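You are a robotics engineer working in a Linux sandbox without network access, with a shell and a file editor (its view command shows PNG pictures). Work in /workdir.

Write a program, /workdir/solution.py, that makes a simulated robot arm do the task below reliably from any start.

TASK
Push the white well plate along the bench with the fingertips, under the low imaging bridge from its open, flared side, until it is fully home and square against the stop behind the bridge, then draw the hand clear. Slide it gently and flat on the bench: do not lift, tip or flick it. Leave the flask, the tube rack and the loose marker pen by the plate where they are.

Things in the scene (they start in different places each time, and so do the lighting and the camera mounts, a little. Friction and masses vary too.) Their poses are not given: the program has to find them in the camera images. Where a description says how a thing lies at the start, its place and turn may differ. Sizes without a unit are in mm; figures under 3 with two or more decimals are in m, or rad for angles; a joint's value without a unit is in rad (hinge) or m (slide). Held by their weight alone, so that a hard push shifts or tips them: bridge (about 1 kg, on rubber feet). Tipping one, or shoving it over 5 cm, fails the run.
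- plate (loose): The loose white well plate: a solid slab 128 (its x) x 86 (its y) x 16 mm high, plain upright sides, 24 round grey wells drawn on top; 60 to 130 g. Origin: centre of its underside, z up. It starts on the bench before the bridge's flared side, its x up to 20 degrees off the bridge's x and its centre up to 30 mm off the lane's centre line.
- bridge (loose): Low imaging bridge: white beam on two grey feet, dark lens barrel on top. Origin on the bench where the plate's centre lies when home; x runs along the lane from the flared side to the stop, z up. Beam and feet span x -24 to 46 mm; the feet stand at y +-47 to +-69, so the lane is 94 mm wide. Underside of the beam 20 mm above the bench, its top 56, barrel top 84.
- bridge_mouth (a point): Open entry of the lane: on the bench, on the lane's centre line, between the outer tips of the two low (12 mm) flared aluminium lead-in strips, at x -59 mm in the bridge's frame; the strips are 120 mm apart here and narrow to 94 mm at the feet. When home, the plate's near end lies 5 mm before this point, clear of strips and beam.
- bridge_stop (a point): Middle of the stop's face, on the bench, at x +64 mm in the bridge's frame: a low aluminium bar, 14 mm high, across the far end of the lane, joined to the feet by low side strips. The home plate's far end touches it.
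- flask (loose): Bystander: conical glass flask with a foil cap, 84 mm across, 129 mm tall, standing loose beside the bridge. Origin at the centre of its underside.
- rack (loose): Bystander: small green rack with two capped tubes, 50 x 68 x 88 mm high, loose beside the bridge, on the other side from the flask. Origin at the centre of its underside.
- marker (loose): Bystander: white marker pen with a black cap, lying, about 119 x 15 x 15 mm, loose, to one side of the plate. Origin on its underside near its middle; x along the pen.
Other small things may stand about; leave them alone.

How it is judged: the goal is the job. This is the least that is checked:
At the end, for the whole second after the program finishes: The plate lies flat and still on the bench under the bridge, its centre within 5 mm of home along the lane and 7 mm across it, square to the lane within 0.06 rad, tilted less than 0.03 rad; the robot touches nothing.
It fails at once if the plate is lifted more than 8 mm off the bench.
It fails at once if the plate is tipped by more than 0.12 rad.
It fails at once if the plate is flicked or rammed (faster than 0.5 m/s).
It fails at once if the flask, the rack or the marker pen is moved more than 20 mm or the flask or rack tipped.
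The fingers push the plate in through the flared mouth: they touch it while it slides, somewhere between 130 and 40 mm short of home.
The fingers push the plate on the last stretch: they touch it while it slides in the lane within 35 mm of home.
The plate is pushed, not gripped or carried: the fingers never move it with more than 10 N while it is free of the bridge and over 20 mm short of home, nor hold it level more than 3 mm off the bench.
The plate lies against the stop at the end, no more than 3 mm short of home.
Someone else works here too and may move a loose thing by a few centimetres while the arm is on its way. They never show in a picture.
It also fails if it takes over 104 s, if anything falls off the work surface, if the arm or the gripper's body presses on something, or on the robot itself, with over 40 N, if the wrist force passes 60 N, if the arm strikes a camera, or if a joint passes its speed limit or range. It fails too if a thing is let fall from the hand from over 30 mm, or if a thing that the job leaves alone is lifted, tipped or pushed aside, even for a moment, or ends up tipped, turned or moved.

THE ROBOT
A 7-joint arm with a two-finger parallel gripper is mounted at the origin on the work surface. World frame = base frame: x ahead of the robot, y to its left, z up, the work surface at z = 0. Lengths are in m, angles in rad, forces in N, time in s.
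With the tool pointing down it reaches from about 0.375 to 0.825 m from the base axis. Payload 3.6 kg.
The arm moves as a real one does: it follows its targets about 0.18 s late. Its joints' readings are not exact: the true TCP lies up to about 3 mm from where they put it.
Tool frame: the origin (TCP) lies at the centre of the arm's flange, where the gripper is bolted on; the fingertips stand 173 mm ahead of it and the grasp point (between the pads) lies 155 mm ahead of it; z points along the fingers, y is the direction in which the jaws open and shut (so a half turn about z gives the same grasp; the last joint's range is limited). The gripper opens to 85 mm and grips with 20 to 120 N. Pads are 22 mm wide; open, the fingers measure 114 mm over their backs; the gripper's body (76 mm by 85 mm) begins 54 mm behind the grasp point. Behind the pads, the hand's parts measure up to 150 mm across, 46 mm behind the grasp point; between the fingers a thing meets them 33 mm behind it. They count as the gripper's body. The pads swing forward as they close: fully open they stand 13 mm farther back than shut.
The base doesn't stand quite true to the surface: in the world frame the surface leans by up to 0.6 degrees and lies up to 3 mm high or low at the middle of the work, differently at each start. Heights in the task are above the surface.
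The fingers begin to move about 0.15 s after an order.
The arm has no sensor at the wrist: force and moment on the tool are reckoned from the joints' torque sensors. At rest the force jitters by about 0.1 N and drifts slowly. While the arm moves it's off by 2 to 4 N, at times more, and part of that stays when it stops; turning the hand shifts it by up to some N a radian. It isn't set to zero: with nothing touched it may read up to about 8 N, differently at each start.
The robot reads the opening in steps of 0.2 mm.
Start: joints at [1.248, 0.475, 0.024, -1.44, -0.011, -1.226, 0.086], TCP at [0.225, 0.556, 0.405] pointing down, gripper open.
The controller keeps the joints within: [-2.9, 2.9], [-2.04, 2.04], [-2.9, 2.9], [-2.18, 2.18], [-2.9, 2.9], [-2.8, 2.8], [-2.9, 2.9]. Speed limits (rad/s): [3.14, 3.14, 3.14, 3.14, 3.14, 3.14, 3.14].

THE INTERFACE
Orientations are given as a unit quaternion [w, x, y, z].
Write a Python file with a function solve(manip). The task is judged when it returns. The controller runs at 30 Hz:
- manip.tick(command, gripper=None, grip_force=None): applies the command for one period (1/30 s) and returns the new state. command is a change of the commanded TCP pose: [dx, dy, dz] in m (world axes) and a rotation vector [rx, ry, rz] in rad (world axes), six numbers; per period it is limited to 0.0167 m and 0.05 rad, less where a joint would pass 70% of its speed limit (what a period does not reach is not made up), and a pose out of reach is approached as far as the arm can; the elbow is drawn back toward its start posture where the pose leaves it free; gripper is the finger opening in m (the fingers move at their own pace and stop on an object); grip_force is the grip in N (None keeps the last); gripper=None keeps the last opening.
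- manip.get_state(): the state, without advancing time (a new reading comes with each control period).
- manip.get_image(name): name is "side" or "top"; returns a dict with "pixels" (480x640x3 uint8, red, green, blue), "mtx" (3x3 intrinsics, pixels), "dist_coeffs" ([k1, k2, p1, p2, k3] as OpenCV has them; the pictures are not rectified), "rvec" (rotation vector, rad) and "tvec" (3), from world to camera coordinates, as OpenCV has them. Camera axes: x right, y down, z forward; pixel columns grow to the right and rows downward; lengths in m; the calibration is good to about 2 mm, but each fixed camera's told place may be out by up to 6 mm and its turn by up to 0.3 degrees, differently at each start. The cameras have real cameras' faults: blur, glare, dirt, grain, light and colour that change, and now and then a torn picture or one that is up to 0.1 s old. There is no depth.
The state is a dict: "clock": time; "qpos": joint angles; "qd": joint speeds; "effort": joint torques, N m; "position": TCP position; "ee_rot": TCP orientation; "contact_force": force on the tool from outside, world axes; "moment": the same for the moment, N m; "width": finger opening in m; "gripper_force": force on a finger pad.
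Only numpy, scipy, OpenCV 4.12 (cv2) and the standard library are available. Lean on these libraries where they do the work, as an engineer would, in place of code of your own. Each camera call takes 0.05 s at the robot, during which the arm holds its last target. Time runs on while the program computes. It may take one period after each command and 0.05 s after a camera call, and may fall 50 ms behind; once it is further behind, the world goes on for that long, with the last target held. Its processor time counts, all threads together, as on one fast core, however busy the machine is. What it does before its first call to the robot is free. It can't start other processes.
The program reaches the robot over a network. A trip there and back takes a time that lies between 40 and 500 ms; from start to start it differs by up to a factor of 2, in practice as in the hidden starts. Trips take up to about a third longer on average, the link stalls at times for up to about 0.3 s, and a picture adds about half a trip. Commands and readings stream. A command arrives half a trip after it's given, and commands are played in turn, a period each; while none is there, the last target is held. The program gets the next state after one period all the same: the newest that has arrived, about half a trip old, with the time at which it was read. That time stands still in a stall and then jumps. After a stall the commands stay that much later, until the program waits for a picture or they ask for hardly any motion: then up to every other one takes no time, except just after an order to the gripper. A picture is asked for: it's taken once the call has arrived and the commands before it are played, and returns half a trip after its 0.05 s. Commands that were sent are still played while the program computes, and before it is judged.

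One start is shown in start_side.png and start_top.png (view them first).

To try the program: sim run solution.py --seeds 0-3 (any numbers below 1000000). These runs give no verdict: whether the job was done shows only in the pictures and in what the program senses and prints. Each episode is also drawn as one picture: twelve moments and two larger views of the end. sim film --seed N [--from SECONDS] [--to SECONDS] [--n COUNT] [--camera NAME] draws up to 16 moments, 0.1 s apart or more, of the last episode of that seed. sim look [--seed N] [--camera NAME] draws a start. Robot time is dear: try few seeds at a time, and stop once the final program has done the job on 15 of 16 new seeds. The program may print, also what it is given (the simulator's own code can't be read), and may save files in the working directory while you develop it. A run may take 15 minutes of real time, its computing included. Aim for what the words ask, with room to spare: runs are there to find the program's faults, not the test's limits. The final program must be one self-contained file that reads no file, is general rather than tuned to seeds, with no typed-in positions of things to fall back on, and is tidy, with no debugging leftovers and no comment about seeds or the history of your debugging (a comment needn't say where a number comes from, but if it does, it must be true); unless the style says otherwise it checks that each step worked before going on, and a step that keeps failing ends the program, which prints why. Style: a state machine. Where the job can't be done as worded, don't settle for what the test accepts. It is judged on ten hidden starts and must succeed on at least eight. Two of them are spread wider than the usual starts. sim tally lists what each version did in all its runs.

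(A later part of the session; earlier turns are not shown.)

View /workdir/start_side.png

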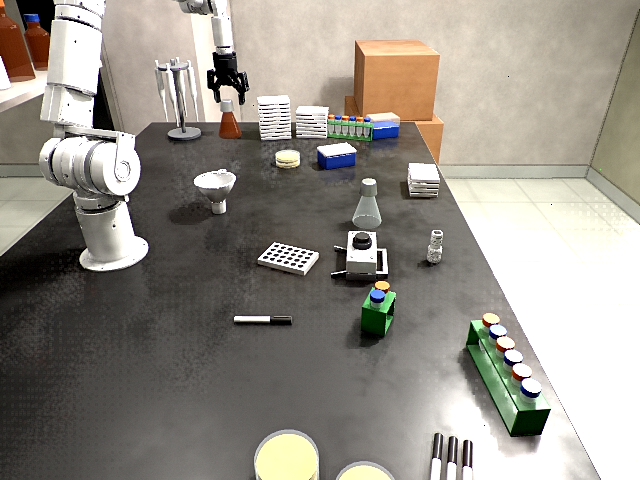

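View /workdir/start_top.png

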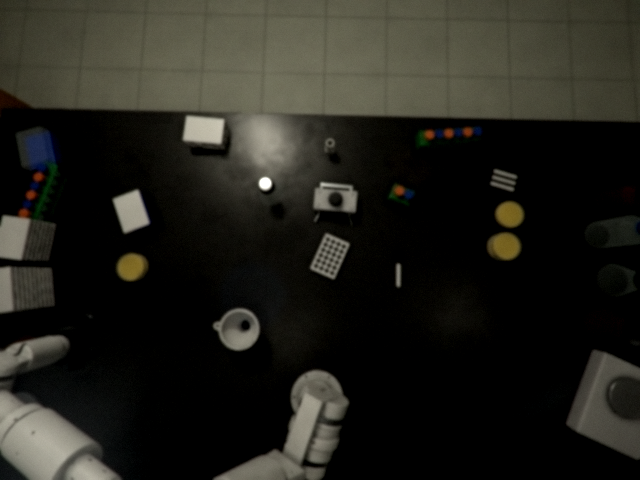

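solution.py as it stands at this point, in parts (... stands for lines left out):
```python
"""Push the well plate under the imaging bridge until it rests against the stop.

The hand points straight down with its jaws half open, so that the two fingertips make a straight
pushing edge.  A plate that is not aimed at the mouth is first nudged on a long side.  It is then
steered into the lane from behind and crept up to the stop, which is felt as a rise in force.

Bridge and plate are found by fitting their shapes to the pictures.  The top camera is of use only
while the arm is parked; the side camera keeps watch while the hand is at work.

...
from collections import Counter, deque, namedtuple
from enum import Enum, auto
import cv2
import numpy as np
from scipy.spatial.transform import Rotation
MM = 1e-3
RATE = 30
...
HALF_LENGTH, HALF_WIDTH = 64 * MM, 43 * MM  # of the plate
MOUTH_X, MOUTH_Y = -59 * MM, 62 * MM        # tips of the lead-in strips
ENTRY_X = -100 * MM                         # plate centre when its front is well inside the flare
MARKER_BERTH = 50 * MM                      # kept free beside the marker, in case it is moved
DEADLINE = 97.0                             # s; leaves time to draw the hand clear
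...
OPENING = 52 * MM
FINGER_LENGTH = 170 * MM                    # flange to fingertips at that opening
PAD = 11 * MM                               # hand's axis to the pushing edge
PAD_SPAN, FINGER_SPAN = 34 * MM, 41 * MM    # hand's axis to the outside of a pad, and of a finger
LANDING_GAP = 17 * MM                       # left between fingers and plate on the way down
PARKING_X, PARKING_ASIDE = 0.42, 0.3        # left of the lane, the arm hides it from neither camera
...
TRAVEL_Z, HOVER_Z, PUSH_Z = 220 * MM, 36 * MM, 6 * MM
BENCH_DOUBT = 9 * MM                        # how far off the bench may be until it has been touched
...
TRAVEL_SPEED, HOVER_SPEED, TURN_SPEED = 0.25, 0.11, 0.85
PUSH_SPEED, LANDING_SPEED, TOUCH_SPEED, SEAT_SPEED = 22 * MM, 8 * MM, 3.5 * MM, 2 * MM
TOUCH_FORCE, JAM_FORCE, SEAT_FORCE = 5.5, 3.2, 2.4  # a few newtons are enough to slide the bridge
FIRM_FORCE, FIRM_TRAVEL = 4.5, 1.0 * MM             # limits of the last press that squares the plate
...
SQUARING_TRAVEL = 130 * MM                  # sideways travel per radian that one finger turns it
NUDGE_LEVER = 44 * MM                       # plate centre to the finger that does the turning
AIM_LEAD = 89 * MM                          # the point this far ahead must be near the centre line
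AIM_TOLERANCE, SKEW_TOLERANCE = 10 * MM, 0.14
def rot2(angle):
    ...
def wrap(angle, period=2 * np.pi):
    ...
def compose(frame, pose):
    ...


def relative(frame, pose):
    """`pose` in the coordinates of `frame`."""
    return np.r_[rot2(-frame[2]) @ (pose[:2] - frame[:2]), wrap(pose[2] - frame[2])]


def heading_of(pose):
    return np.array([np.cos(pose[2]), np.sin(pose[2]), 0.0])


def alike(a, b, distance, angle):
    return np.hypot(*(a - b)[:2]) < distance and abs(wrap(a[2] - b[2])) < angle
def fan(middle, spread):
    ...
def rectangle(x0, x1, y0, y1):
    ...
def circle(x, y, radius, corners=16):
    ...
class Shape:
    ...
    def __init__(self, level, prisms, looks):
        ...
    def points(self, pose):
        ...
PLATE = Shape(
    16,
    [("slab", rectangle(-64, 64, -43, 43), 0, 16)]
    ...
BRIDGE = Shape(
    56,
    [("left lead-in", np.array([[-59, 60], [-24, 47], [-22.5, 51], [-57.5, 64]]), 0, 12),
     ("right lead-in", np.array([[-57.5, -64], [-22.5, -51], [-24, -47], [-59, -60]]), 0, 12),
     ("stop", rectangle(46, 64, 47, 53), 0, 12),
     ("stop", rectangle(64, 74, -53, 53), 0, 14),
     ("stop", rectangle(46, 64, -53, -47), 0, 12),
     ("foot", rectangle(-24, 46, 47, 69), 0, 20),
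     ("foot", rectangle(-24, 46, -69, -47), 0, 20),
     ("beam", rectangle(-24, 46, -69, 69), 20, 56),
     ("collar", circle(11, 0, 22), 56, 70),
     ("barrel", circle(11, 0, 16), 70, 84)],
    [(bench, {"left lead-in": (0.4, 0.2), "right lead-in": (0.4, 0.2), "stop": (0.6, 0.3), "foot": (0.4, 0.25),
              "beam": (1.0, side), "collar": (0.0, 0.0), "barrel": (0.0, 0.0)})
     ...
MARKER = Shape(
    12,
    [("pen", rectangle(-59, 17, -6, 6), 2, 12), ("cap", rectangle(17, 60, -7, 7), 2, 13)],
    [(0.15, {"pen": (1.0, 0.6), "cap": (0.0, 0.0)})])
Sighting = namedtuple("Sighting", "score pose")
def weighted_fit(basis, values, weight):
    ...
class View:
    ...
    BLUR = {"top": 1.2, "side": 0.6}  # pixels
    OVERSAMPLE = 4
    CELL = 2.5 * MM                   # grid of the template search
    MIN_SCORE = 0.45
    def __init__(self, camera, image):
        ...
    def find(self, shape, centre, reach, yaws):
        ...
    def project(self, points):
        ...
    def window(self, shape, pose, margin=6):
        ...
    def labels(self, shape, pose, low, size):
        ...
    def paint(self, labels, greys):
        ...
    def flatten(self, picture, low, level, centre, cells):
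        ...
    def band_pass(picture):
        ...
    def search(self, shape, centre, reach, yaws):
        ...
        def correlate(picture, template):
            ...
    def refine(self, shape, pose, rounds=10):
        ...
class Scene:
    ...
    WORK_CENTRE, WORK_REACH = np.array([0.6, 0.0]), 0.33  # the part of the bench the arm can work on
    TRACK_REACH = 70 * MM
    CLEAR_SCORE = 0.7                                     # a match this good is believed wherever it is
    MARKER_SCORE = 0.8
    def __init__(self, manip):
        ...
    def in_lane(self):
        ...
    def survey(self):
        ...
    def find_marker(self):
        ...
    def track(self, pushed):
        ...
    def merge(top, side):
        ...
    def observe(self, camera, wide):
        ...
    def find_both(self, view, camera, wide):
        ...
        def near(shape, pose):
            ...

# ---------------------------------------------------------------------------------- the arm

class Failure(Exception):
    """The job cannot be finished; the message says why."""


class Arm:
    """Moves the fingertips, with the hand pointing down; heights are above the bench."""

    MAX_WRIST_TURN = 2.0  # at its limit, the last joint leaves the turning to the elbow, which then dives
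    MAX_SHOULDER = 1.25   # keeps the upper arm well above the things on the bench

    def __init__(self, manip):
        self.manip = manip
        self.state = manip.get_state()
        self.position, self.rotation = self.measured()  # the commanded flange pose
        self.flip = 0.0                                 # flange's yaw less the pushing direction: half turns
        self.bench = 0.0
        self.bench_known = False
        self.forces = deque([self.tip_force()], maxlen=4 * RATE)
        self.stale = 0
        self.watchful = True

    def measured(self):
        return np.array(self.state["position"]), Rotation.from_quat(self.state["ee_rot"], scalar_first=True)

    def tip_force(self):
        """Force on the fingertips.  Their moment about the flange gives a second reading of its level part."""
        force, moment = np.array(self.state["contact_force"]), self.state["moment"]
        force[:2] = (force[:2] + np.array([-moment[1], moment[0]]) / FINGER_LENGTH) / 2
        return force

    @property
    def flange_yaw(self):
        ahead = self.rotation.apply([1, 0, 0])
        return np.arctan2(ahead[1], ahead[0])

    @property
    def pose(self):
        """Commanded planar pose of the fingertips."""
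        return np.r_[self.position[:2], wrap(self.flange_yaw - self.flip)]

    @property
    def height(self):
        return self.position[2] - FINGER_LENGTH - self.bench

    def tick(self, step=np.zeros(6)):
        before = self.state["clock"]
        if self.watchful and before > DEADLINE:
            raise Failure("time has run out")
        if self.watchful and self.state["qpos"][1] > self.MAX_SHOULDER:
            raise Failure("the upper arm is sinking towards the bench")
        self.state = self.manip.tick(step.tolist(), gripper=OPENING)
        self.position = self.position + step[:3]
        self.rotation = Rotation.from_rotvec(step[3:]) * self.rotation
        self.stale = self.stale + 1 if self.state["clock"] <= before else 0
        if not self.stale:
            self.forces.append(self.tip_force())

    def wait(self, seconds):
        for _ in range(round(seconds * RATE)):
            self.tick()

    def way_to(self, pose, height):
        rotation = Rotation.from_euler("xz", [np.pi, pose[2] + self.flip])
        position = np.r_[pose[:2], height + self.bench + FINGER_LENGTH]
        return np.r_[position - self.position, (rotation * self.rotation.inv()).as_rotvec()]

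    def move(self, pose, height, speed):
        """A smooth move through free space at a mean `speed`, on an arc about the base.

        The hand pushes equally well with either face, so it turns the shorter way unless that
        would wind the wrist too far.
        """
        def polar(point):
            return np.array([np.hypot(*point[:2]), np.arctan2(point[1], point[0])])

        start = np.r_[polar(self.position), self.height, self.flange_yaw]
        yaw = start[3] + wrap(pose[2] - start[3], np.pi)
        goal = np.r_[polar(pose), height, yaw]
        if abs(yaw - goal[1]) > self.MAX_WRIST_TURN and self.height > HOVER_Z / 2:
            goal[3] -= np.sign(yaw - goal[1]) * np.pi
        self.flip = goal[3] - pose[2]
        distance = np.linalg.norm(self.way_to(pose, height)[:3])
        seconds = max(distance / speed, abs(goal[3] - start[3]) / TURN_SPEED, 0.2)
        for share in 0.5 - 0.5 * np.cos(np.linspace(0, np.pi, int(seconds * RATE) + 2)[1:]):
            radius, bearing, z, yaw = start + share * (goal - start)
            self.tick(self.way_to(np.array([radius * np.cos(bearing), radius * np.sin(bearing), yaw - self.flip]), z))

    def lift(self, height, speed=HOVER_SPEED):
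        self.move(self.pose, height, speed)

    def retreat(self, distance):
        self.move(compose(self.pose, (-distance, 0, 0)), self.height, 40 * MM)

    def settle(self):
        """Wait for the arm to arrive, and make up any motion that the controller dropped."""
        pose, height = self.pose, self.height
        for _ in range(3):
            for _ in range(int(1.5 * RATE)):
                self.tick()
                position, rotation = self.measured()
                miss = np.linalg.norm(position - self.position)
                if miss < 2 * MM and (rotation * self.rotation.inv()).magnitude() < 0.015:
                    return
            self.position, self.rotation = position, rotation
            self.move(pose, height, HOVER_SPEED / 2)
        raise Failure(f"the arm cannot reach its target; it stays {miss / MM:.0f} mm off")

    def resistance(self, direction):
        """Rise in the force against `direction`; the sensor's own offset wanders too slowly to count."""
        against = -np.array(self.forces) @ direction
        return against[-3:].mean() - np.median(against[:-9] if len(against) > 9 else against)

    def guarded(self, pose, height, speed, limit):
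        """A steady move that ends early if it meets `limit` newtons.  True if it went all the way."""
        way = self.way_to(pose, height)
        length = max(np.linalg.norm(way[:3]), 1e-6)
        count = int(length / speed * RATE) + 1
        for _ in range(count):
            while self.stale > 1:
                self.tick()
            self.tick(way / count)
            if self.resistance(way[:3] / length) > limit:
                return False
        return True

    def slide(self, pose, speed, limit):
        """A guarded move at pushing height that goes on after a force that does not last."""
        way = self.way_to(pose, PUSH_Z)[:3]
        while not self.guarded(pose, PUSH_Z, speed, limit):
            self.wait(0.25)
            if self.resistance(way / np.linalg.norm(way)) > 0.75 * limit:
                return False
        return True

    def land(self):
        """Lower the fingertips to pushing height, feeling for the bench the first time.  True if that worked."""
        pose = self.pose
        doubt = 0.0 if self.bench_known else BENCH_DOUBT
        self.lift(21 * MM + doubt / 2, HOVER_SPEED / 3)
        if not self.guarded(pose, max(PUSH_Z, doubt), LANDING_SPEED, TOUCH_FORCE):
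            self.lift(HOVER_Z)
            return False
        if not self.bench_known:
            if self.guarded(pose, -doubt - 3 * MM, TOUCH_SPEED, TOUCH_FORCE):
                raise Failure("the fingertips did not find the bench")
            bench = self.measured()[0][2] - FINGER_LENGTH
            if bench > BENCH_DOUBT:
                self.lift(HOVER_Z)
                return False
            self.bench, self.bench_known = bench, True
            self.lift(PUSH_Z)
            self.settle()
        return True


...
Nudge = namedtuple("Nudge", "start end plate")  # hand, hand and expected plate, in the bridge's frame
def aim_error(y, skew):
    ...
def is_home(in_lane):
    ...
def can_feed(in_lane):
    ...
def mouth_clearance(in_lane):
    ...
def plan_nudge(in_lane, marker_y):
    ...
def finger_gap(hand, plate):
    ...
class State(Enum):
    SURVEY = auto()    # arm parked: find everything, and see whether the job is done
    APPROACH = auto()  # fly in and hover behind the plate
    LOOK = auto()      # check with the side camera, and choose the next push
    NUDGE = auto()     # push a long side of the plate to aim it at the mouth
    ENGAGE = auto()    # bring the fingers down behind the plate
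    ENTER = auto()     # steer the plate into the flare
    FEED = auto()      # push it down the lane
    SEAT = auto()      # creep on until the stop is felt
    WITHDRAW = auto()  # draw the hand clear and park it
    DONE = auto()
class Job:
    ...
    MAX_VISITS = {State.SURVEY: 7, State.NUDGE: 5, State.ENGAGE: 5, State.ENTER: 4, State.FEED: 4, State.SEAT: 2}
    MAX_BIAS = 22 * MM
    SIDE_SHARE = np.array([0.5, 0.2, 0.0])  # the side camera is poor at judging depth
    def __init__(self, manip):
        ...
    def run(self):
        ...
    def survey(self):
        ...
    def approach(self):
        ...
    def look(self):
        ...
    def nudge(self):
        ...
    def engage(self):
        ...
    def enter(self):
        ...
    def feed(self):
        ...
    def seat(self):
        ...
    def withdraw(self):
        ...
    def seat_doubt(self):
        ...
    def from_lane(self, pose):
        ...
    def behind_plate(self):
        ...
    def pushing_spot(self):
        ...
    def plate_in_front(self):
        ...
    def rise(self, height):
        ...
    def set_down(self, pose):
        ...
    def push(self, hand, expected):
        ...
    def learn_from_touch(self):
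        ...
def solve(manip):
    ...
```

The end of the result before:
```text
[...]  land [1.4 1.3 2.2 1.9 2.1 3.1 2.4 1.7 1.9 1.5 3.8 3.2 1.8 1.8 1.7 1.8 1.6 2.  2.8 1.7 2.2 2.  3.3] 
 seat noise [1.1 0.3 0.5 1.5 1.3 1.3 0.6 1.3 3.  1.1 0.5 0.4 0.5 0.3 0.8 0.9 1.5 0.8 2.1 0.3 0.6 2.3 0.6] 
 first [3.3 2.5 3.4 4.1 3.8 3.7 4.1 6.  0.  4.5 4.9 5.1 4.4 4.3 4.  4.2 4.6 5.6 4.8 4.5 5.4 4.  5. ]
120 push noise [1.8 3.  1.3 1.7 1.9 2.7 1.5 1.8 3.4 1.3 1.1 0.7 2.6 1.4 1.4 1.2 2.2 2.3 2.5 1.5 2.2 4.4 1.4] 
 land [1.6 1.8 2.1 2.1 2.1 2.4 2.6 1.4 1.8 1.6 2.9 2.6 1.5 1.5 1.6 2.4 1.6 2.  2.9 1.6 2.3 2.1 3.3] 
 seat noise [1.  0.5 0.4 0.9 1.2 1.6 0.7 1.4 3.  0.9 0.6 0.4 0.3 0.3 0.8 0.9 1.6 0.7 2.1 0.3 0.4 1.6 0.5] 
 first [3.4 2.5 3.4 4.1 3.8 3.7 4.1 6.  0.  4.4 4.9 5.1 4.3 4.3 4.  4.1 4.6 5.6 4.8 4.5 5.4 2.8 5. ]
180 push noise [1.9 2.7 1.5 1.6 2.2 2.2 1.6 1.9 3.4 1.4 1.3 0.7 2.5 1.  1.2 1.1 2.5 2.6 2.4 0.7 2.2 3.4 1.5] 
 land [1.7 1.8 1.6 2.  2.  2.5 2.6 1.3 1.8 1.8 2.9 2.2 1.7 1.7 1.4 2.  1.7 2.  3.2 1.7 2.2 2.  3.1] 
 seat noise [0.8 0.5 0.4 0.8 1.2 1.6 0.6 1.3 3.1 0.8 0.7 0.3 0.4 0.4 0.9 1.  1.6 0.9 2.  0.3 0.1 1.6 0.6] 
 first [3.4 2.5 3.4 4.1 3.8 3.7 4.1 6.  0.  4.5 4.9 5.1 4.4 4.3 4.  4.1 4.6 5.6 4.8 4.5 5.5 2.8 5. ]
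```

```bash
cd /workdir; python3 - <<'E'
s=open('solution.py').read()
def rep(a,b):
    global s
    assert s.count(a)==1,a
    s=s.replace(a,b)
def between(a,b,new):
    global s
    i=s.index(a);j=s.index(b,i);s=s[:i]+new+s[j:]
between("class Arm:","    def resistance(self",'''class Arm:
    """Moves the fingertips.  `pose` and `height` (above the bench) are where they were last sent."""

    MAX_WRIST_TURN = 2.0   # at its limit, the last joint leaves the turning to the elbow, which then dives
    MAX_SHOULDER = 1.25    # keeps the upper arm well above the things on the bench
    UPRIGHT_REACH = 0.385  # nearer the base than this, the hand leans outwards
    LEAN_PER_METRE = 2.7

    def __init__(self, manip):
        self.manip = manip
        self.state = manip.get_state()
        self.position, self.rotation = self.measured()  # the commanded flange pose
        ahead = self.rotation.apply([1, 0, 0])
        self.pose = np.r_[self.position[:2], np.arctan2(ahead[1], ahead[0])]
        self.height = self.position[2] - FINGER_LENGTH
        self.flip = 0.0  # flange's yaw less the pushing direction: whole half turns
        self.bench = 0.0
        self.bench_known = False
        self.forces = deque([self.tip_force()], maxlen=4 * RATE)
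        self.stale = 0
        self.watchful = True

    def measured(self):
        return np.array(self.state["position"]), Rotation.from_quat(self.state["ee_rot"], scalar_first=True)

    def tip_force(self):
        """Force on the fingertips.  Their moment about the flange gives a second reading of its level part."""
        force, moment = np.array(self.state["contact_force"]), self.state["moment"]
        force[:2] = (force[:2] + np.array([-moment[1], moment[0]]) / FINGER_LENGTH) / 2
        return force

    def tick(self, step=np.zeros(6)):
        before = self.state["clock"]
        if self.watchful and before > DEADLINE:
            raise Failure("time has run out")
        if self.watchful and self.state["qpos"][1] > self.MAX_SHOULDER:
            raise Failure("the upper arm is sinking towards the bench")
        self.state = self.manip.tick(step.tolist(), gripper=OPENING)
        self.position = self.position + step[:3]
        self.rotation = Rotation.from_rotvec(step[3:]) * self.rotation
        self.stale = self.stale + 1 if self.state["clock"] <= before else 0
        if not self.stale:
            self.forces.append(self.tip_force())

    def wait(self, seconds):
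        for _ in range(round(seconds * RATE)):
            self.tick()

    def flange_step(self):
        """The command that brings the flange to where `pose` and `height` want it.

        The hand leans about the axis of its jaws only, so the two fingertips stay level.
        """
        radius, bearing = polar(self.pose)
        yaw = self.pose[2] + self.flip
        lean = self.LEAN_PER_METRE * max(0.0, self.UPRIGHT_REACH - radius) * np.cos(yaw - bearing)
        rotation = Rotation.from_euler("xyz", [np.pi, lean, yaw])
        tips = np.r_[self.pose[:2], self.bench + self.height + PAD * abs(np.sin(lean))]
        position = tips - rotation.apply([0, 0, FINGER_LENGTH])
        return np.r_[position - self.position, (rotation * self.rotation.inv()).as_rotvec()]

    def step_to(self, pose, height):
        self.pose, self.height = pose, height
        self.tick(self.flange_step())

    def move(self, pose, height, speed):
        """A smooth move through free space at a mean `speed`, on an arc about the base.

        The hand pushes equally well with either face, so it turns the shorter way unless that
        would wind the wrist too far.
        """
        start = np.r_[polar(self.pose), self.pose[2] + self.flip, self.height]
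        goal = np.r_[polar(pose), start[2] + wrap(pose[2] - start[2], np.pi), height]
        wrist = goal[2] - goal[1]
        if abs(wrist) > self.MAX_WRIST_TURN and self.height > HOVER_Z / 2:
            goal[2] -= np.sign(wrist) * np.pi
        self.flip = goal[2] - pose[2]
        distance = np.linalg.norm(np.r_[pose[:2] - self.pose[:2], height - self.height])
        seconds = max(distance / speed, abs(goal[2] - start[2]) / TURN_SPEED, 0.2)
        for share in 0.5 - 0.5 * np.cos(np.linspace(0, np.pi, int(seconds * RATE) + 2)[1:]):
            radius, bearing, yaw, z = start + share * (goal - start)
            self.step_to(np.array([radius * np.cos(bearing), radius * np.sin(bearing), yaw - self.flip]), z)

    def lift(self, height, speed=HOVER_SPEED):
        self.move(self.pose, height, speed)

    def retreat(self, distance):
        self.move(compose(self.pose, (-distance, 0, 0)), self.height, 40 * MM)

    def settle(self):
        """Wait for the arm to arrive, and make up any motion that the controller dropped."""
        for _ in range(3):
            for _ in range(int(1.5 * RATE)):
                self.tick()
                position, rotation = self.measured()
                miss = np.linalg.norm(position - self.position)
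                if miss < 2 * MM and (rotation * self.rotation.inv()).magnitude() < 0.015:
                    return
            self.position, self.rotation = position, rotation
            step = self.flange_step() / RATE
            for _ in range(RATE):
                self.tick(step)
        raise Failure(f"the arm cannot reach its target; it stays {miss / MM:.0f} mm off")

''')
between("    def guarded(self","    def land(self",'''    def guarded(self, pose, height, speed, limit):
        """A steady, straight move that ends early if it meets `limit` newtons.  True if it went all the way."""
        way = np.r_[pose[:2] - self.pose[:2], height - self.height]
        length = max(np.linalg.norm(way), 1e-6)
        count = int(length / speed * RATE) + 1
        step = np.r_[way[:2], wrap(pose[2] - self.pose[2])] / count
        for _ in range(count):
            while self.stale > 1:  # no news from the arm, so do not move blind
                self.tick()
            self.step_to(self.pose + step, self.height + way[2] / count)
            if self.resistance(way / length) > limit:
                return False
        return True

    def slide(self, pose, speed, limit):
        """A guarded move at pushing height that goes on after a force that does not last."""
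        while not self.guarded(pose, PUSH_Z, speed, limit):
            self.wait(0.25)
            if self.resistance(heading_of(pose)) > 0.75 * limit:
                return False
        return True

''')
rep("bench = self.measured()[0][2] - FINGER_LENGTH","bench = self.height + self.measured()[0][2] - self.position[2]")
rep("            self.bench, self.bench_known = bench, True\n","            self.bench, self.bench_known = bench, True\n            self.height -= bench\n")
rep('''def heading_of(''','''def polar(pose):
    """Distance and bearing from the arm's base."""
    return np.hypot(pose[0], pose[1]), np.arctan2(pose[1], pose[0])


def heading_of(''')
rep("The hand points straight down with","The hand points down with")
open('solution.py','w').write(s)
E
wc -l solution.py
cat solution.py > s4.py; cat >> s4.py <<'E'
np.set_printoptions(precision=2,suppress=True)
def solve(manip):
    a=Arm(manip);az=-.3
    at=lambda r,y=0:np.array([r*np.cos(az),r*np.sin(az),y])
    a.move(at(.34),TRAVEL_Z,.25);a.lift(HOVER_Z,.15)
    for r,y in((.34,0),(.30,0),(.27,0),(.27,.4),(.35,1.57),(.35,-1.57),(.28,-.9),(.24,0)):
        a.move(at(r,y),HOVER_Z,.08);a.settle();print(r,y,a.state['clock'],a.state['qpos'],a.state['position'],a.state['contact_force'])
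E
sim run s4.py --seeds 19
mk(){ cat solution.py tail.py > $1; cat >> $1; }
mk s3.py <<'E'
_p=plan_nudge;_n=[0]
def plan_nudge(l,m):
    _n[0]+=1
    if _n[0]>1: return _p(l,m)
    return Nudge(compose(l,(.06,.073,-np.pi/2)),compose(l,(.06,.018,-np.pi/2)),l+[-.014,-.022,-.2])
E
for s in 12 4; do sim run s3.py --seeds $s | grep -v -E "FEED|printed"; done
```

```text
851 solution.py
seed 19: ran (15.74 s)
  peaks (forces smoothed over 0.04 s; joint_speed as a share of its limit): {'wrist_N': 1.76, 'joint_speed': 0.59}
  printed:
    0.34 0 4.2917 [ 0.19  0.51 -0.43 -2.16  0.3  -0.64 -0.46] [ 0.34 -0.1   0.21] [-0.38 -1.22  3.23]
    0.3 0 5.275 [ 0.29  0.56 -0.52 -2.17  0.34 -0.72 -0.48] [ 0.32 -0.09  0.2 ] [ 0.93 -0.83  0.92]
    0.27 0 6.0667 [ 0.37  0.61 -0.61 -2.18  0.39 -0.78 -0.53] [ 0.31 -0.08  0.2 ] [-0.8  -1.22  1.32]
    0.27 0.4 7.075 [ 0.64  0.8  -0.95 -2.18  0.71 -0.79 -1.18] [ 0.29 -0.06  0.2 ] [-0.15 -3.08  0.77]
    0.35 1.57 9.075 [ 0.39  0.7  -0.85 -2.11  0.86 -0.73 -2.6 ] [ 0.33 -0.11  0.21] [-1.5  -1.89  1.93]
    0.35 -1.57 9.3417 [ 0.39  0.7  -0.85 -2.11  0.86 -0.73 -2.61] [ 0.33 -0.11  0.21] [-3.49 -2.81  1.54]
    0.28 -0.9 12.675 [ 0.43  1.17 -1.32 -2.09  1.17 -1.35 -0.62] [ 0.29 -0.11  0.2 ] [ 0.   -2.91  0.66]
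    0.24 0 14.175 [ 0.63  1.14 -1.22 -2.1   0.94 -1.19 -1.15] [ 0.29 -0.07  0.2 ] [-0.1  -2.18  1.22]
seed 19 drawn, picture: /workdir/pics/film_49_19.png
1 run
seed 12: ran (72.11 s, 4.06 s of it while the program computed)
  peaks (forces smoothed over 0.04 s; joint_speed as a share of its limit): {'wrist_N': 14.95, 'joint_speed': 0.39}
      3.0 SURVEY   rel [-175.2  -19.4  -15.2] B [580.5 192.1 -11.3] bias [-5.3  0.1] bench 0.0  [-10.6   0.3   0.7]
      7.2 APPROACH rel [-175.2  -19.4  -15.2] B [580.5 192.1 -11.3] bias [-5.3  0.1] bench 0.0  
      8.2 LOOK     rel [-174.5  -20.2  -15.1] B [580.5 192.1 -11.3] bias [-5.3  0.1] bench 0.0  
     20.1 NUDGE    rel [-188.5  -42.2  -26.6] B [580.5 192.1 -11.3] bias [-5.3  0.1] bench 0.6  
     21.1 LOOK     rel [-189.4  -43.7  -27.1] B [580.5 192.1 -11.3] bias [-6.7 -2.7] bench 0.6  
     32.0 NUDGE    rel [-206.9    9.3   -3.8] B [580.5 192.1 -11.3] bias [-6.7 -2.7] bench 0.6  
     33.2 LOOK     rel [-204.6   11.1  -11. ] B [580.5 192.1 -11.3] bias [-5.9  0.9] bench 0.6  
     40.3 NUDGE    rel [-198.4   -7.9   -2.6] B [580.5 192.1 -11.3] bias [-5.9  0.9] bench 0.6  
     41.3 LOOK     rel [-198.    -3.7   -3.2] B [580.5 192.1 -11.3] bias [-6.9 -3.7] bench 0.6  
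     46.4 ENGAGE   rel [-198.    -3.7   -3.2] B [580.5 192.1 -11.3] bias [-6.9 -3.7] bench 0.6  
     47.4 LOOK     rel [-198.    -3.6   -3.4] B [580.5 192.1 -11.3] bias [-6.9 -3.7] bench 0.6  
     54.1 ENTER    rel [-100.    0.    0.] B [580.5 192.1 -11.3] bias [-6.9 -3.7] bench 0.6  
     55.1 LOOK     rel [-102.3    2.5   -0.5] B [580.5 192.1 -11.3] bias [-4.3 -4.2] bench 0.6  
     65.6 SEAT     rel [0. 0. 0.] B [580.5 192.1 -11.3] bias [-4.3 -4.2] bench 0.6  
     68.7 WITHDRAW rel [0. 0. 0.] B [580.5 192.1 -11.3] bias [-4.3 -4.2] bench 0.6  
     70.7 SURVEY   rel [-0.5 -2.8  1.1] B [576.3 191.1 -12. ] bias [-4.3 -4.2] bench 0.6  [-10.6   0.3   0.7]
    Plate home: -0.5 mm along the lane, -2.8 mm across, +0.019 rad.
    log 26
seed 12 drawn, picture: /workdir/pics/film_50_12.png
1 run
seed 4: ran (71.51 s, 3.56 s of it while the program computed)
  peaks (forces smoothed over 0.04 s; joint_speed as a share of its limit): {'wrist_N': 19.55, 'joint_speed': 0.38}
      3.3 SURVEY   rel [-167.7   -5.9  -13.2] B [595.4   2.  -14.5] bias [-0.1  0.7] bench 0.0  [-0.1  3.4  0.1]
      9.0 APPROACH rel [-167.7   -5.9  -13.2] B [595.4   2.  -14.5] bias [-0.1  0.7] bench 0.0  
     10.3 LOOK     rel [-168.    -5.7  -13.3] B [595.4   2.  -14.5] bias [-0.1  0.7] bench 0.0  
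     20.9 NUDGE    rel [-182.   -27.7  -24.7] B [595.4   2.  -14.5] bias [-0.1  0.7] bench 3.8  
     22.2 LOOK     rel [-183.3  -31.8  -26.2] B [595.4   2.  -14.5] bias [-0.2  0.5] bench 3.8  
     32.7 NUDGE    rel [-198.6   14.2   -5.9] B [595.4   2.  -14.5] bias [-0.2  0.5] bench 3.8  
     33.8 LOOK     rel [-197.1   18.6  -12.3] B [595.4   2.  -14.5] bias [-0.  1.] bench 3.8  
     41.5 NUDGE    rel [-189.2   -5.4   -1.7] B [595.4   2.  -14.5] bias [-0.  1.] bench 3.8  
     42.9 LOOK     rel [-187.5   -2.3   -1.4] B [595.4   2.  -14.5] bias [-0.8 -1.8] bench 3.8  
     47.6 ENGAGE   rel [-187.5   -2.3   -1.4] B [595.4   2.  -14.5] bias [-0.8 -1.8] bench 3.8  
     48.7 LOOK     rel [-187.5   -2.4   -1.3] B [595.4   2.  -14.5] bias [-0.8 -1.8] bench 3.8  
     53.9 ENTER    rel [-100.   -0.    0.] B [595.4   2.  -14.5] bias [-0.8 -1.8] bench 3.8  
     55.1 LOOK     rel [-103.8   -1.5   -0.6] B [595.4   2.  -14.5] bias [ 3.2 -2.8] bench 3.8  
     64.7 SEAT     rel [0. 0. 0.] B [595.4   2.  -14.5] bias [ 3.2 -2.8] bench 3.8  
     67.8 WITHDRAW rel [0. 0. 0.] B [595.4   2.  -14.5] bias [ 3.2 -2.8] bench 3.8  
     70.0 SURVEY   rel [-0.2 -0.2  0.5] B [598.3   1.8 -15.2] bias [ 3.2 -2.8] bench 3.8  [-0.1  3.4  0.1]
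    Plate home: -0.2 mm along the lane, -0.2 mm across, +0.009 rad.
    log 27
seed 4 drawn, picture: /workdir/pics/film_51_4.png
1 run
```

```bash
cd /workdir; sed -i 's/LEAN_PER_METRE = 2.7/LEAN_PER_METRE = 3.3/; s/MAX_WRIST_TURN = 2.0  /MAX_WRIST_TURN = 1.8  /' solution.py; sed -n '1,60p;165,385p' solution.py
```

```bash
cd /workdir; sed -n '505,860p' solution.py; awk 'length>120{print FILENAME":"NR": "length}' solution.py
```

```text
"""Push the well plate under the imaging bridge until it rests against the stop.

The hand points down with its jaws half open, so that the two fingertips make a straight
pushing edge.  A plate that is not aimed at the mouth is first nudged on a long side.  It is then
steered into the lane from behind and crept up to the stop, which is felt as a rise in force.

Bridge and plate are found by fitting their shapes to the pictures.  The top camera is of use only
while the arm is parked; the side camera keeps watch while the hand is at work.

Planar poses are arrays (x, y, yaw).  The yaw of the hand is the direction in which it pushes.
"""
from collections import Counter, deque, namedtuple
from enum import Enum, auto

import cv2
import numpy as np
from scipy.spatial.transform import Rotation

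MM = 1e-3
RATE = 30

# The job
HALF_LENGTH, HALF_WIDTH = 64 * MM, 43 * MM  # of the plate
MOUTH_X, MOUTH_Y = -59 * MM, 62 * MM        # tips of the lead-in strips
ENTRY_X = -100 * MM                         # plate centre when its front is well inside the flare
MARKER_BERTH = 50 * MM                      # kept free beside the marker, in case it is moved
DEADLINE = 97.0                             # s; leaves time to draw the hand clear

# The hand
OPENING = 52 * MM
FINGER_LENGTH = 170 * MM                    # flange to fingertips at that opening
PAD = 11 * MM                               # hand's axis to the pushing edge
PAD_SPAN, FINGER_SPAN = 34 * MM, 41 * MM    # hand's axis to the outside of a pad, and of a finger
LANDING_GAP = 17 * MM                       # left between fingers and plate on the way down
PARKING_X, PARKING_ASIDE = 0.42, 0.3        # left of the lane, the arm hides it from neither camera

# Fingertip heights above the bench
TRAVEL_Z, HOVER_Z, PUSH_Z = 220 * MM, 36 * MM, 6 * MM
BENCH_DOUBT = 9 * MM                        # how far off the bench may be until it has been touched

# Speeds, and the rises in force that end a guarded move
TRAVEL_SPEED, HOVER_SPEED, TURN_SPEED = 0.25, 0.11, 0.85
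PUSH_SPEED, LANDING_SPEED, TOUCH_SPEED, SEAT_SPEED = 22 * MM, 8 * MM, 3.5 * MM, 2 * MM
TOUCH_FORCE, JAM_FORCE, SEAT_FORCE = 5.5, 3.2, 2.4  # a few newtons are enough to slide the bridge
FIRM_FORCE, FIRM_TRAVEL = 4.5, 1.0 * MM             # limits of the last press that squares the plate

# How the plate answers to a push
SQUARING_TRAVEL = 130 * MM                  # sideways travel per radian that one finger turns it
NUDGE_LEVER = 44 * MM                       # plate centre to the finger that does the turning
AIM_LEAD = 89 * MM                          # the point this far ahead must be near the centre line
AIM_TOLERANCE, SKEW_TOLERANCE = 10 * MM, 0.14


# ---------------------------------------------------------------------------------- planar poses

def rot2(angle):
    c, s = np.cos(angle), np.sin(angle)
    return np.array([[c, -s], [s, c]])


MARKER = Shape(
    12,
    [("pen", rectangle(-59, 17, -6, 6), 2, 12), ("cap", rectangle(17, 60, -7, 7), 2, 13)],
    [(0.15, {"pen": (1.0, 0.6), "cap": (0.0, 0.0)})])


# ---------------------------------------------------------------------------------- vision

Sighting = namedtuple("Sighting", "score pose")


def weighted_fit(basis, values, weight):
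    weighted = basis.T * weight
    return np.linalg.solve(weighted @ basis + 1e-2 * np.eye(basis.shape[1]), weighted @ values)


class View:
    """One grey picture, and the means to find a Shape in it."""

    BLUR = {"top": 1.2, "side": 0.6}  # pixels
    OVERSAMPLE = 4
    CELL = 2.5 * MM                   # grid of the template search
    MIN_SCORE = 0.45

    def __init__(self, camera, image):
        self.blur = self.BLUR[camera]
        mtx = np.array(image["mtx"], float)
        self.grey = np.asarray(image["pixels"], np.float32).mean(axis=2)
        if np.any(image["dist_coeffs"]):
            self.grey = cv2.undistort(self.grey, mtx, np.array(image["dist_coeffs"], float))
        self.usable = np.ones_like(self.grey)
        rotation = cv2.Rodrigues(np.array(image["rvec"], float))[0]
        shift = np.ravel(image["tvec"])
        self.projection = mtx @ np.c_[rotation, shift]
        self.eye = -rotation.T @ shift

    def find(self, shape, centre, reach, yaws):
        """Sighting of `shape` within `reach` of `centre`, or None.  Later finds ignore its pixels."""
        score, pose = self.search(shape, centre, reach, yaws)
        if score < self.MIN_SCORE:
            return None
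        pose = self.refine(shape, pose)
        k = self.OVERSAMPLE
        covered = self.labels(shape, pose, np.zeros(2), self.grey.shape[::-1])[k // 2::k, k // 2::k]
        self.usable[cv2.dilate(covered, np.ones((5, 5))) > 0] = 0
        return Sighting(score, pose)

    def project(self, points):
        p = points @ self.projection[:, :3].T + self.projection[:, 3]
        return p[:, :2] / p[:, 2:]

    def window(self, shape, pose, margin=6):
        """Corner and size of the part of the picture around the shape."""
        pixels = self.project(shape.points(pose))
        low = np.floor(pixels.min(axis=0) - margin).astype(int)
        return low, np.ceil(pixels.max(axis=0) + margin).astype(int) - low

    def labels(self, shape, pose, low, size):
        """Oversampled picture of which face shows where; 0 is the bench."""
        k = self.OVERSAMPLE
        canvas = np.zeros((size[1] * k, size[0] * k), np.uint8)
        pixels = np.round(((self.project(shape.points(pose)) - low + 0.5) * k - 0.5) * 16).astype(np.int32)
        eye = np.r_[rot2(-pose[2]) @ (self.eye[:2] - pose[:2]), self.eye[2]]
        facing = ((eye - shape.anchors) * shape.normals).sum(axis=1) > 0
        for (index, label), visible in zip(shape.faces, facing):
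            if visible:
                cv2.fillConvexPoly(canvas, pixels[index], label, cv2.LINE_8, shift=4)
        return canvas

    def paint(self, labels, greys):
        """What the camera would make of those faces in those greys."""
        k = 1 / self.OVERSAMPLE
        coarse = cv2.resize(greys[labels], None, fx=k, fy=k, interpolation=cv2.INTER_AREA)
        return cv2.GaussianBlur(coarse, (0, 0), self.blur)

    def flatten(self, picture, low, level, centre, cells):
        """Map of the plane z = level, `cells` to either side of `centre`."""
        x0, y0 = centre - cells * self.CELL
        to_world = np.array([[self.CELL, 0, x0], [0, self.CELL, y0], [0, 0, level], [0, 0, 1]])
        to_pixel = np.array([[1, 0, -low[0]], [0, 1, -low[1]], [0, 0, 1]]) @ self.projection @ to_world
        return cv2.warpPerspective(picture, to_pixel, (2 * cells + 1,) * 2, borderMode=cv2.BORDER_REPLICATE,
                                   flags=cv2.INTER_LINEAR | cv2.WARP_INVERSE_MAP)

    @staticmethod
    def band_pass(picture):
        return cv2.GaussianBlur(picture, (0, 0), 0.8) - cv2.GaussianBlur(picture, (0, 0), 4)

    def search(self, shape, centre, reach, yaws):
        """Best normalised correlation over the usable pixels; a close call goes to the match at `centre`."""
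        def correlate(picture, template):
            return cv2.matchTemplate(picture, template, cv2.TM_CCORR)

        half, span = 44, int(reach / self.CELL)
        usable = self.flatten(self.usable, (0, 0), shape.level, centre, half + span)
        scene = self.band_pass(self.flatten(self.grey, (0, 0), shape.level, centre, half + span)) * usable
        offsets = np.arange(-span, span + 1) * self.CELL
        handicap = 0.06 * np.clip(np.hypot(*np.meshgrid(offsets, offsets)) / (10 * MM) - 1, 0, 1)
        matches = []
        for yaw in yaws:
            pose = np.r_[centre, yaw]
            low, size = self.window(shape, pose)
            labels = self.labels(shape, pose, low, size)
            outline = self.paint(np.minimum(labels, 1), np.float32([0, 1]))
            support = cv2.dilate(np.uint8(self.flatten(outline, low, shape.level, centre, half) > 0.5), np.ones((9, 9)))
            x, y, w, h = cv2.boundingRect(support)
            inner, outer = np.s_[y:y + h, x:x + w], np.s_[y:y + h + 2 * span, x:x + w + 2 * span]
            support = np.float32(support[inner])
            scene_energy = correlate(scene[outer] ** 2, support) + support.sum()
            for look in shape.looks:
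                model = self.band_pass(self.flatten(self.paint(labels, look), low, shape.level, centre, half))
                model = model[inner] * support
                # Hidden parts count a little against a match, or it would pay to hide.
                energy = scene_energy * correlate(0.75 * usable[outer] + 0.25, model ** 2)
                scores = correlate(scene[outer], model) / np.sqrt(energy)
                _, rank, _, (i, j) = cv2.minMaxLoc(scores - handicap)
                matches.append((rank, Sighting(scores[j, i], pose + (offsets[i], offsets[j], 0))))
        return max(matches, key=lambda match: match[0])[1]

    def refine(self, shape, pose, rounds=10):
        """Robust Gauss-Newton fit of the pose, with the greys of the faces and the bench left free."""
        low, size = self.window(shape, pose)
        if low.min() < 0 or np.any(low + size > self.grey.shape[::-1]):
            return pose
        crop = np.s_[low[1]:low[1] + size[1], low[0]:low[0] + size[0]]
        seen = self.grey[crop].ravel()
        k, count = self.OVERSAMPLE, len(shape.looks[0])
        owner = np.arange(seen.size).reshape(size[1], size[0]).repeat(k, 0).repeat(k, 1) * count
        u, v = (g.ravel() for g in np.meshgrid(np.linspace(-1, 1, size[0]), np.linspace(-1, 1, size[1])))
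        shading = np.c_[u, v, u * v, u * u, v * v]
        steps = np.diag([1 * MM, 1 * MM, 0.02])
        trust = 1.0
        for _ in range(rounds):
            labels = self.labels(shape, pose, low, size)
            near = cv2.dilate(np.uint8(labels[k // 2::k, k // 2::k] > 0), np.ones((9, 9)))
            used = (near * self.usable[crop]).ravel()
            if not used.any():
                break
            cover = np.float32(np.bincount((owner + labels).ravel(), minlength=seen.size * count)) / k ** 2
            cover = cv2.GaussianBlur(cover.reshape(size[1], size[0], count), (0, 0), self.blur).reshape(-1, count)
            basis = np.c_[cover, cover[:, :1] * shading]
            greys = np.float32(weighted_fit(basis, seen, trust * used))
            error = seen - basis @ greys
            trust = 1 / (1 + (error / max(9.0, 4.5 * np.median(np.abs(error[used > 0])))) ** 2)
            slopes = [(self.paint(self.labels(shape, pose + step, low, size), greys)
                       - self.paint(self.labels(shape, pose - step, low, size), greys)).ravel() / 2 for step in steps]
            move = np.clip(weighted_fit(np.c_[np.transpose(slopes), basis], error, trust * used)[:3], -3, 3)
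            pose = pose + move @ steps
            if np.abs(move).max() < 0.05:
                break
        return pose


class Scene:
    """Where the bridge, the plate and the marker are, in the top camera's version of the world."""

    WORK_CENTRE, WORK_REACH = np.array([0.6, 0.0]), 0.33  # the part of the bench the arm can work on
    TRACK_REACH = 70 * MM
    CLEAR_SCORE = 0.7                                     # a match this good is believed wherever it is
    MARKER_SCORE = 0.8

    def __init__(self, manip):
        self.manip = manip
        self.bridge = self.plate = self.marker = None
        self.side_offset = np.zeros(3)  # what the side camera reports, less what the top camera does

    @property
    def in_lane(self):
        """Pose of the plate in the bridge's frame: zero when it is home."""
        return relative(self.bridge, self.plate)

    def survey(self):
        """Find everything with both cameras, with the arm out of the way.  True if that worked."""
        top, side = self.observe("top", wide=True), self.observe("side", wide=True)
        pairs = list(zip(top, side))
        if any(a is None and b is None for a, b in pairs):
            return False
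        gaps = [b.pose - a.pose for a, b in pairs if a and b and alike(a.pose, b.pose, 35 * MM, 0.04)]
        if gaps and not self.side_offset.any():
            self.side_offset = np.mean(gaps, axis=0)
        self.bridge, self.plate = (self.merge(a, b and Sighting(b.score, b.pose - self.side_offset)) for a, b in pairs)
        if all(side) and self.in_lane[0] > MOUTH_X:  # from above, the beam hides too much of the plate
            self.plate = compose(self.bridge, relative(side[0].pose, side[1].pose))
        return True

    def find_marker(self):
        view = View("top", self.manip.get_image("top"))
        view.find(BRIDGE, self.bridge[:2], 20 * MM, [self.bridge[2]])
        view.find(PLATE, self.plate[:2], 20 * MM, [self.plate[2]])
        marker = view.find(MARKER, self.plate[:2], 0.3, fan(self.bridge[2], 0.7))
        self.marker = marker.pose if marker and marker.score > self.MARKER_SCORE else None

    def track(self, pushed):
        """Follow bridge and plate with the side camera.  False if it leaves either in doubt.

        A faint match is believed only near where the thing should be.  It corrects the plate's pose
        only if that is a mere forecast because the plate was `pushed`, and then only in part.
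        """
        bridge, plate = self.observe("side", wide=False)
        if not (bridge and plate):
            return False
        bridge_pose, plate_pose = bridge.pose - self.side_offset, plate.pose - self.side_offset
        bridge_moved = not alike(bridge_pose, self.bridge, 6 * MM, 0.04)
        plate_moved = not alike(plate_pose, self.plate, 15 * MM, 0.15)
        if bridge_moved and bridge.score < self.CLEAR_SCORE or plate_moved and plate.score < self.CLEAR_SCORE:
            return False
        if bridge_moved:
            self.bridge = bridge_pose
        if plate.score >= self.CLEAR_SCORE:
            self.plate = plate_pose
        elif pushed:
            self.plate = self.plate + (1.0, 0.5, 0.5) * (plate_pose - self.plate)
        return True

    @staticmethod
    def merge(top, side):
        if top and side and alike(top.pose, side.pose, 6 * MM, 0.04):
            return (top.pose + side.pose) / 2
        return max(filter(None, (top, side)), key=lambda sighting: sighting.score).pose

    def observe(self, camera, wide):
        """Sightings (bridge, plate); each counts only once two pictures agree on it."""
```

```text
        self.move(self.pose, height, speed)

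    def retreat(self, distance):
        self.move(compose(self.pose, (-distance, 0, 0)), self.height, 40 * MM)

    def settle(self):
        """Wait for the arm to arrive, and make up any motion that the controller dropped."""
        for _ in range(3):
            for _ in range(int(1.5 * RATE)):
                self.tick()
                position, rotation = self.measured()
                miss = np.linalg.norm(position - self.position)
                if miss < 2 * MM and (rotation * self.rotation.inv()).magnitude() < 0.015:
                    return
            self.position, self.rotation = position, rotation
            step = self.flange_step() / RATE
            for _ in range(RATE):
                self.tick(step)
        raise Failure(f"the arm cannot reach its target; it stays {miss / MM:.0f} mm off")

    def resistance(self, direction):
        """Rise in the force against `direction`; the sensor's own offset wanders too slowly to count."""
        against = -np.array(self.forces) @ direction
        return against[-3:].mean() - np.median(against[:-9] if len(against) > 9 else against)

    def guarded(self, pose, height, speed, limit):
        """A steady, straight move that ends early if it meets `limit` newtons.  True if it went all the way."""
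        way = np.r_[pose[:2] - self.pose[:2], height - self.height]
        length = max(np.linalg.norm(way), 1e-6)
        count = int(length / speed * RATE) + 1
        step = np.r_[way[:2], wrap(pose[2] - self.pose[2])] / count
        for _ in range(count):
            while self.stale > 1:  # no news from the arm, so do not move blind
                self.tick()
            self.step_to(self.pose + step, self.height + way[2] / count)
            if self.resistance(way / length) > limit:
                return False
        return True

    def slide(self, pose, speed, limit):
        """A guarded move at pushing height that goes on after a force that does not last."""
        while not self.guarded(pose, PUSH_Z, speed, limit):
            self.wait(0.25)
            if self.resistance(heading_of(pose)) > 0.75 * limit:
                return False
        return True

    def land(self):
        """Lower the fingertips to pushing height, feeling for the bench the first time.  True if that worked."""
        pose = self.pose
        doubt = 0.0 if self.bench_known else BENCH_DOUBT
        self.lift(21 * MM + doubt / 2, HOVER_SPEED / 3)
        if not self.guarded(pose, max(PUSH_Z, doubt), LANDING_SPEED, TOUCH_FORCE):
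            self.lift(HOVER_Z)
            return False
        if not self.bench_known:
            if self.guarded(pose, -doubt - 3 * MM, TOUCH_SPEED, TOUCH_FORCE):
                raise Failure("the fingertips did not find the bench")
            bench = self.height + self.measured()[0][2] - self.position[2]
            if bench > BENCH_DOUBT:
                self.lift(HOVER_Z)
                return False
            self.bench, self.bench_known = bench, True
            self.height -= bench
            self.lift(PUSH_Z)
            self.settle()
        return True


# ---------------------------------------------------------------------------------- pushing

Nudge = namedtuple("Nudge", "start end plate")  # hand, hand and expected plate, in the bridge's frame


def aim_error(y, skew):
    return y + AIM_LEAD * skew


def is_home(in_lane):
    """The stop holds the plate back, so a sighting a little past home is an error of the camera."""
    x, y, skew = in_lane
    return -2.5 * MM < x < 8 * MM and abs(y) < 6 * MM and abs(skew) < 0.05


def can_feed(in_lane):
    """Whether a push from behind can steer the plate into the lane from where it lies."""
    x, y, skew = in_lane
    if x > ENTRY_X - 12 * MM:
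        return abs(y + HALF_LENGTH * skew) < 15 * MM or x > ENTRY_X + 10 * MM
    return abs(aim_error(y, skew)) < AIM_TOLERANCE and abs(skew) < SKEW_TOLERANCE


def mouth_clearance(in_lane):
    """Gap between the plate and the nearer tip of the lead-in strips."""
    tips = [relative(in_lane, np.array([MOUTH_X, y, 0.0])) for y in (MOUTH_Y, -MOUTH_Y)]
    return min(max(abs(x) - HALF_LENGTH, abs(y) - HALF_WIDTH) for x, y, _ in tips)


def plan_nudge(in_lane, marker_y):
    """The push across the lane that leaves the plate best aimed, clear of the strips and the marker.

    The fingers are held parallel to the lane, so the one that touches first also squares the plate.
    """
    x, y, skew = in_lane
    least_clearance = min(4 * MM, mouth_clearance(in_lane) - 1 * MM)
    options = []
    for side in (1, -1):
        heading = -side * np.pi / 2
        leading = side * np.sign(skew)  # +1 if the finger nearer the bridge touches first
        along = x - side * HALF_WIDTH * np.sin(skew) + leading * (NUDGE_LEVER - PAD_SPAN) * min(abs(skew) / 0.1, 1)
        along = min(along, MOUTH_X - FINGER_SPAN - LANDING_GAP)
        bulge = HALF_WIDTH / np.cos(skew) + (FINGER_SPAN + leading * (along - x)) * abs(np.tan(skew))
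        start = y + side * (bulge + PAD + LANDING_GAP)
        for travel in np.arange(3, 90) * MM:
            new_y = y - side * travel
            new_skew = np.sign(skew) * max(0.0, abs(skew) - travel / SQUARING_TRAVEL)
            outcome = np.array([x - side * HALF_WIDTH * (skew - new_skew), new_y, new_skew])
            if mouth_clearance(outcome) < least_clearance:
                break
            cost = (aim_error(new_y, new_skew) / AIM_TOLERANCE) ** 2 + (1.5 * new_skew / SKEW_TOLERANCE) ** 2
            if marker_y is not None:
                swept = np.array([start + side * PAD, new_y - side * HALF_LENGTH])
                cost += max(0.0, (np.sign(marker_y) * swept).max() + MARKER_BERTH - abs(marker_y)) / MM
            end = new_y + side * (HALF_WIDTH + NUDGE_LEVER * abs(new_skew) + PAD)
            options.append((cost, Nudge((along, start, heading), (along, end, heading), outcome)))
    if not options:
        raise Failure("the plate is caught on a lead-in strip")
    return min(options, key=lambda option: option[0])[1]


def finger_gap(hand, plate):
    """Distance from the pushing edge of the nearer finger to the face of the plate in front of it."""
    x, y, turn = relative(hand, plate)
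    depth = HALF_LENGTH if abs(wrap(turn, np.pi)) < np.pi / 4 else HALF_WIDTH
    turn = wrap(turn, np.pi / 2)
    return x - depth / np.cos(turn) + y * np.tan(turn) - PAD_SPAN * abs(np.tan(turn)) - PAD


# ---------------------------------------------------------------------------------- the state machine

class State(Enum):
    SURVEY = auto()    # arm parked: find everything, and see whether the job is done
    APPROACH = auto()  # fly in and hover behind the plate
    LOOK = auto()      # check with the side camera, and choose the next push
    NUDGE = auto()     # push a long side of the plate to aim it at the mouth
    ENGAGE = auto()    # bring the fingers down behind the plate
    ENTER = auto()     # steer the plate into the flare
    FEED = auto()      # push it down the lane
    SEAT = auto()      # creep on until the stop is felt
    WITHDRAW = auto()  # draw the hand clear and park it
    DONE = auto()


class Job:
    """One method for each State; each does its step, checks it and returns the next State."""

    MAX_VISITS = {State.SURVEY: 7, State.NUDGE: 5, State.ENGAGE: 5, State.ENTER: 4, State.FEED: 4, State.SEAT: 2}
    MAX_BIAS = 22 * MM
    SIDE_SHARE = np.array([0.5, 0.2, 0.0])  # the side camera is poor at judging depth

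    def __init__(self, manip):
        self.arm = Arm(manip)
        self.scene = Scene(manip)
        self.visits = Counter()
        self.trouble = "none"
        self.bias = np.zeros(3)   # where the arm finds a thing, less where the cameras do
        self.last_touch = None    # hand pose at the end of a push whose outcome has not been seen yet
        self.engaged = False      # fingers are down behind the plate
        self.ranged = False       # a push from behind has shown the bias along the lane
        self.surveyed = False     # nothing was pushed since a survey that followed a visit of the hand
        self.seated = False       # the last push should have left the plate home

    def run(self):
        state = State.SURVEY
        try:
            while state is not State.DONE:
                self.visits[state] += 1
                if self.visits[state] > self.MAX_VISITS.get(state, np.inf):
                    raise Failure(f"{state.name} keeps failing")
                state = getattr(self, state.name.lower())()
        except Failure as failure:
            print(f"Stopped: {failure} (last fault: {self.trouble}).")
            self.arm.watchful = False
            self.rise(TRAVEL_Z / 2)
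        else:
            x, y, skew = self.scene.in_lane
            print(f"Plate home: {x / MM:+.1f} mm along the lane, {y / MM:+.1f} mm across, {skew:+.3f} rad.")

    # States

    def survey(self):
        if not self.scene.survey():
            self.trouble = "the cameras do not show both the bridge and the plate"
            return State.SURVEY
        if self.seated:
            if is_home(self.scene.in_lane):
                return State.DONE
            self.trouble = "the plate was not seen to be home"
            self.seated = False
        if not self.visits[State.APPROACH]:
            self.bias = self.SIDE_SHARE * self.scene.side_offset
            self.scene.find_marker()
        self.surveyed = self.visits[State.APPROACH] > 0
        self.learn_from_touch()
        return State.APPROACH

    def approach(self):
        self.arm.move(self.behind_plate(), TRAVEL_Z, TRAVEL_SPEED)
        self.arm.lift(HOVER_Z, 0.6 * TRAVEL_SPEED)
        self.arm.settle()
        return State.LOOK

    def look(self):
        if self.scene.track(pushed=self.last_touch is not None):
            self.learn_from_touch()
        elif not self.surveyed:
            self.trouble = "the side camera lost the plate or the bridge"
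            return State.WITHDRAW
        if not can_feed(self.scene.in_lane):
            return State.NUDGE
        if not self.engaged or not self.plate_in_front():
            return State.ENGAGE
        return State.ENTER if self.scene.in_lane[0] < ENTRY_X - 12 * MM else State.FEED

    def nudge(self):
        scene = self.scene
        marker_y = None if scene.marker is None else relative(scene.bridge, scene.marker)[1]
        plan = plan_nudge(scene.in_lane, marker_y)
        if not self.set_down(self.from_lane(plan.start)):
            return State.WITHDRAW
        free = self.push(self.from_lane(plan.end), plan.plate)
        self.rise(HOVER_Z)
        if not free:
            return State.WITHDRAW
        if self.arm.pose[1] < scene.plate[1]:  # the hand hides the plate from the side camera
            self.arm.move(self.behind_plate(), HOVER_Z, HOVER_SPEED)
        return State.LOOK

    def engage(self):
        if not self.set_down(self.behind_plate()):
            return State.WITHDRAW
        self.engaged = True
        return State.LOOK

    def enter(self):
        behind, now = self.pushing_spot(), self.scene.in_lane
        for goal in (now, np.array([max(ENTRY_X, now[0] + 40 * MM), 0.0, 0.0])):
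            if not self.push(self.from_lane(compose(goal, behind)), goal):
                return State.WITHDRAW
        self.arm.settle()
        return State.LOOK

    def feed(self):
        behind, creep_from = self.pushing_spot(), -self.seat_doubt - 3 * MM
        for x in (min(self.scene.in_lane[0] + 30 * MM, creep_from), creep_from):
            goal = np.array([x, 0.0, 0.0])
            hand = self.from_lane(compose(goal, behind))
            if relative(self.arm.pose, hand)[0] > 1 * MM and not self.push(hand, goal):
                return State.WITHDRAW
        return State.SEAT

    def seat(self):
        arm = self.arm
        across = relative(self.from_lane((0, 0, 0)), arm.pose)[1]
        limit = self.from_lane((self.seat_doubt - HALF_LENGTH - PAD, across, 0))
        if arm.slide(limit, SEAT_SPEED, SEAT_FORCE):
            self.trouble = "the stop was not felt"
        elif arm.resistance(heading_of(limit)) < FIRM_FORCE:
            arm.guarded(compose(arm.pose, (FIRM_TRAVEL, 0, 0)), PUSH_Z, SEAT_SPEED, FIRM_FORCE)
            arm.wait(0.2)
        self.scene.plate = self.scene.bridge.copy()
        self.last_touch = None
        self.seated = True
        return State.WITHDRAW

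    def withdraw(self):
        self.rise(TRAVEL_Z)
        parking = np.array([PARKING_X, max(self.scene.bridge[1], 0.0) + PARKING_ASIDE, 0.0])
        self.arm.move(parking, TRAVEL_Z, TRAVEL_SPEED)
        self.arm.settle()
        return State.SURVEY

    # Helpers

    @property
    def seat_doubt(self):
        """How unsure the hand's distance from the stop is."""
        return 6 * MM if self.ranged else 13 * MM

    def from_lane(self, pose):
        """The arm's coordinates of a pose given in the bridge's frame."""
        return compose(self.scene.bridge + self.bias, pose)

    def behind_plate(self):
        return compose(self.scene.plate + self.bias, (-HALF_LENGTH - PAD - LANDING_GAP, 0, 0))

    def pushing_spot(self):
        """Where on the plate's near end the hand bears, in the plate's frame."""
        return -HALF_LENGTH - PAD, relative(self.scene.plate + self.bias, self.arm.pose)[1], 0.0

    def plate_in_front(self):
        plate = self.scene.plate + self.bias
        _, across, turn = relative(plate, self.arm.pose)
        return abs(across) < 15 * MM and abs(turn) < 0.15 and finger_gap(self.arm.pose, plate) < 3 * LANDING_GAP

    def rise(self, height):
        """Back away from the plate if the fingers are down, and lift them."""
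        if self.arm.height < HOVER_Z / 2:
            self.arm.retreat(6 * MM)
        self.arm.lift(max(height, self.arm.height), HOVER_SPEED if height <= HOVER_Z else 0.7 * TRAVEL_SPEED)
        self.engaged = False

    def set_down(self, pose):
        if self.arm.height < HOVER_Z / 2:
            self.rise(HOVER_Z)
        self.arm.move(pose, HOVER_Z, HOVER_SPEED)
        self.arm.settle()
        if self.arm.land():
            return True
        self.trouble = "the fingers met something on the way down"
        return False

    def push(self, hand, expected):
        """Push until the hand is at `hand` and the plate, presumably, at `expected`.  False if it jams."""
        free = self.arm.slide(hand, PUSH_SPEED, JAM_FORCE)
        self.surveyed = False
        self.last_touch = self.arm.pose if free else None
        if free:
            self.scene.plate = compose(self.scene.bridge, expected)
        else:
            self.trouble = "the plate jammed"
        return free

    def learn_from_touch(self):
        """The last push left the plate touching the fingers, so any gap seen there is camera error."""
        hand, self.last_touch = self.last_touch, None
        if hand is None:
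            return
        bias = self.bias - finger_gap(hand, self.scene.plate + self.bias) * heading_of(hand)
        if np.linalg.norm(bias) < self.MAX_BIAS:
            self.bias = bias
            self.ranged |= abs(wrap(hand[2] - self.scene.bridge[2])) < np.pi / 4


def solve(manip):
    cv2.setNumThreads(1)
    Job(manip).run()
```

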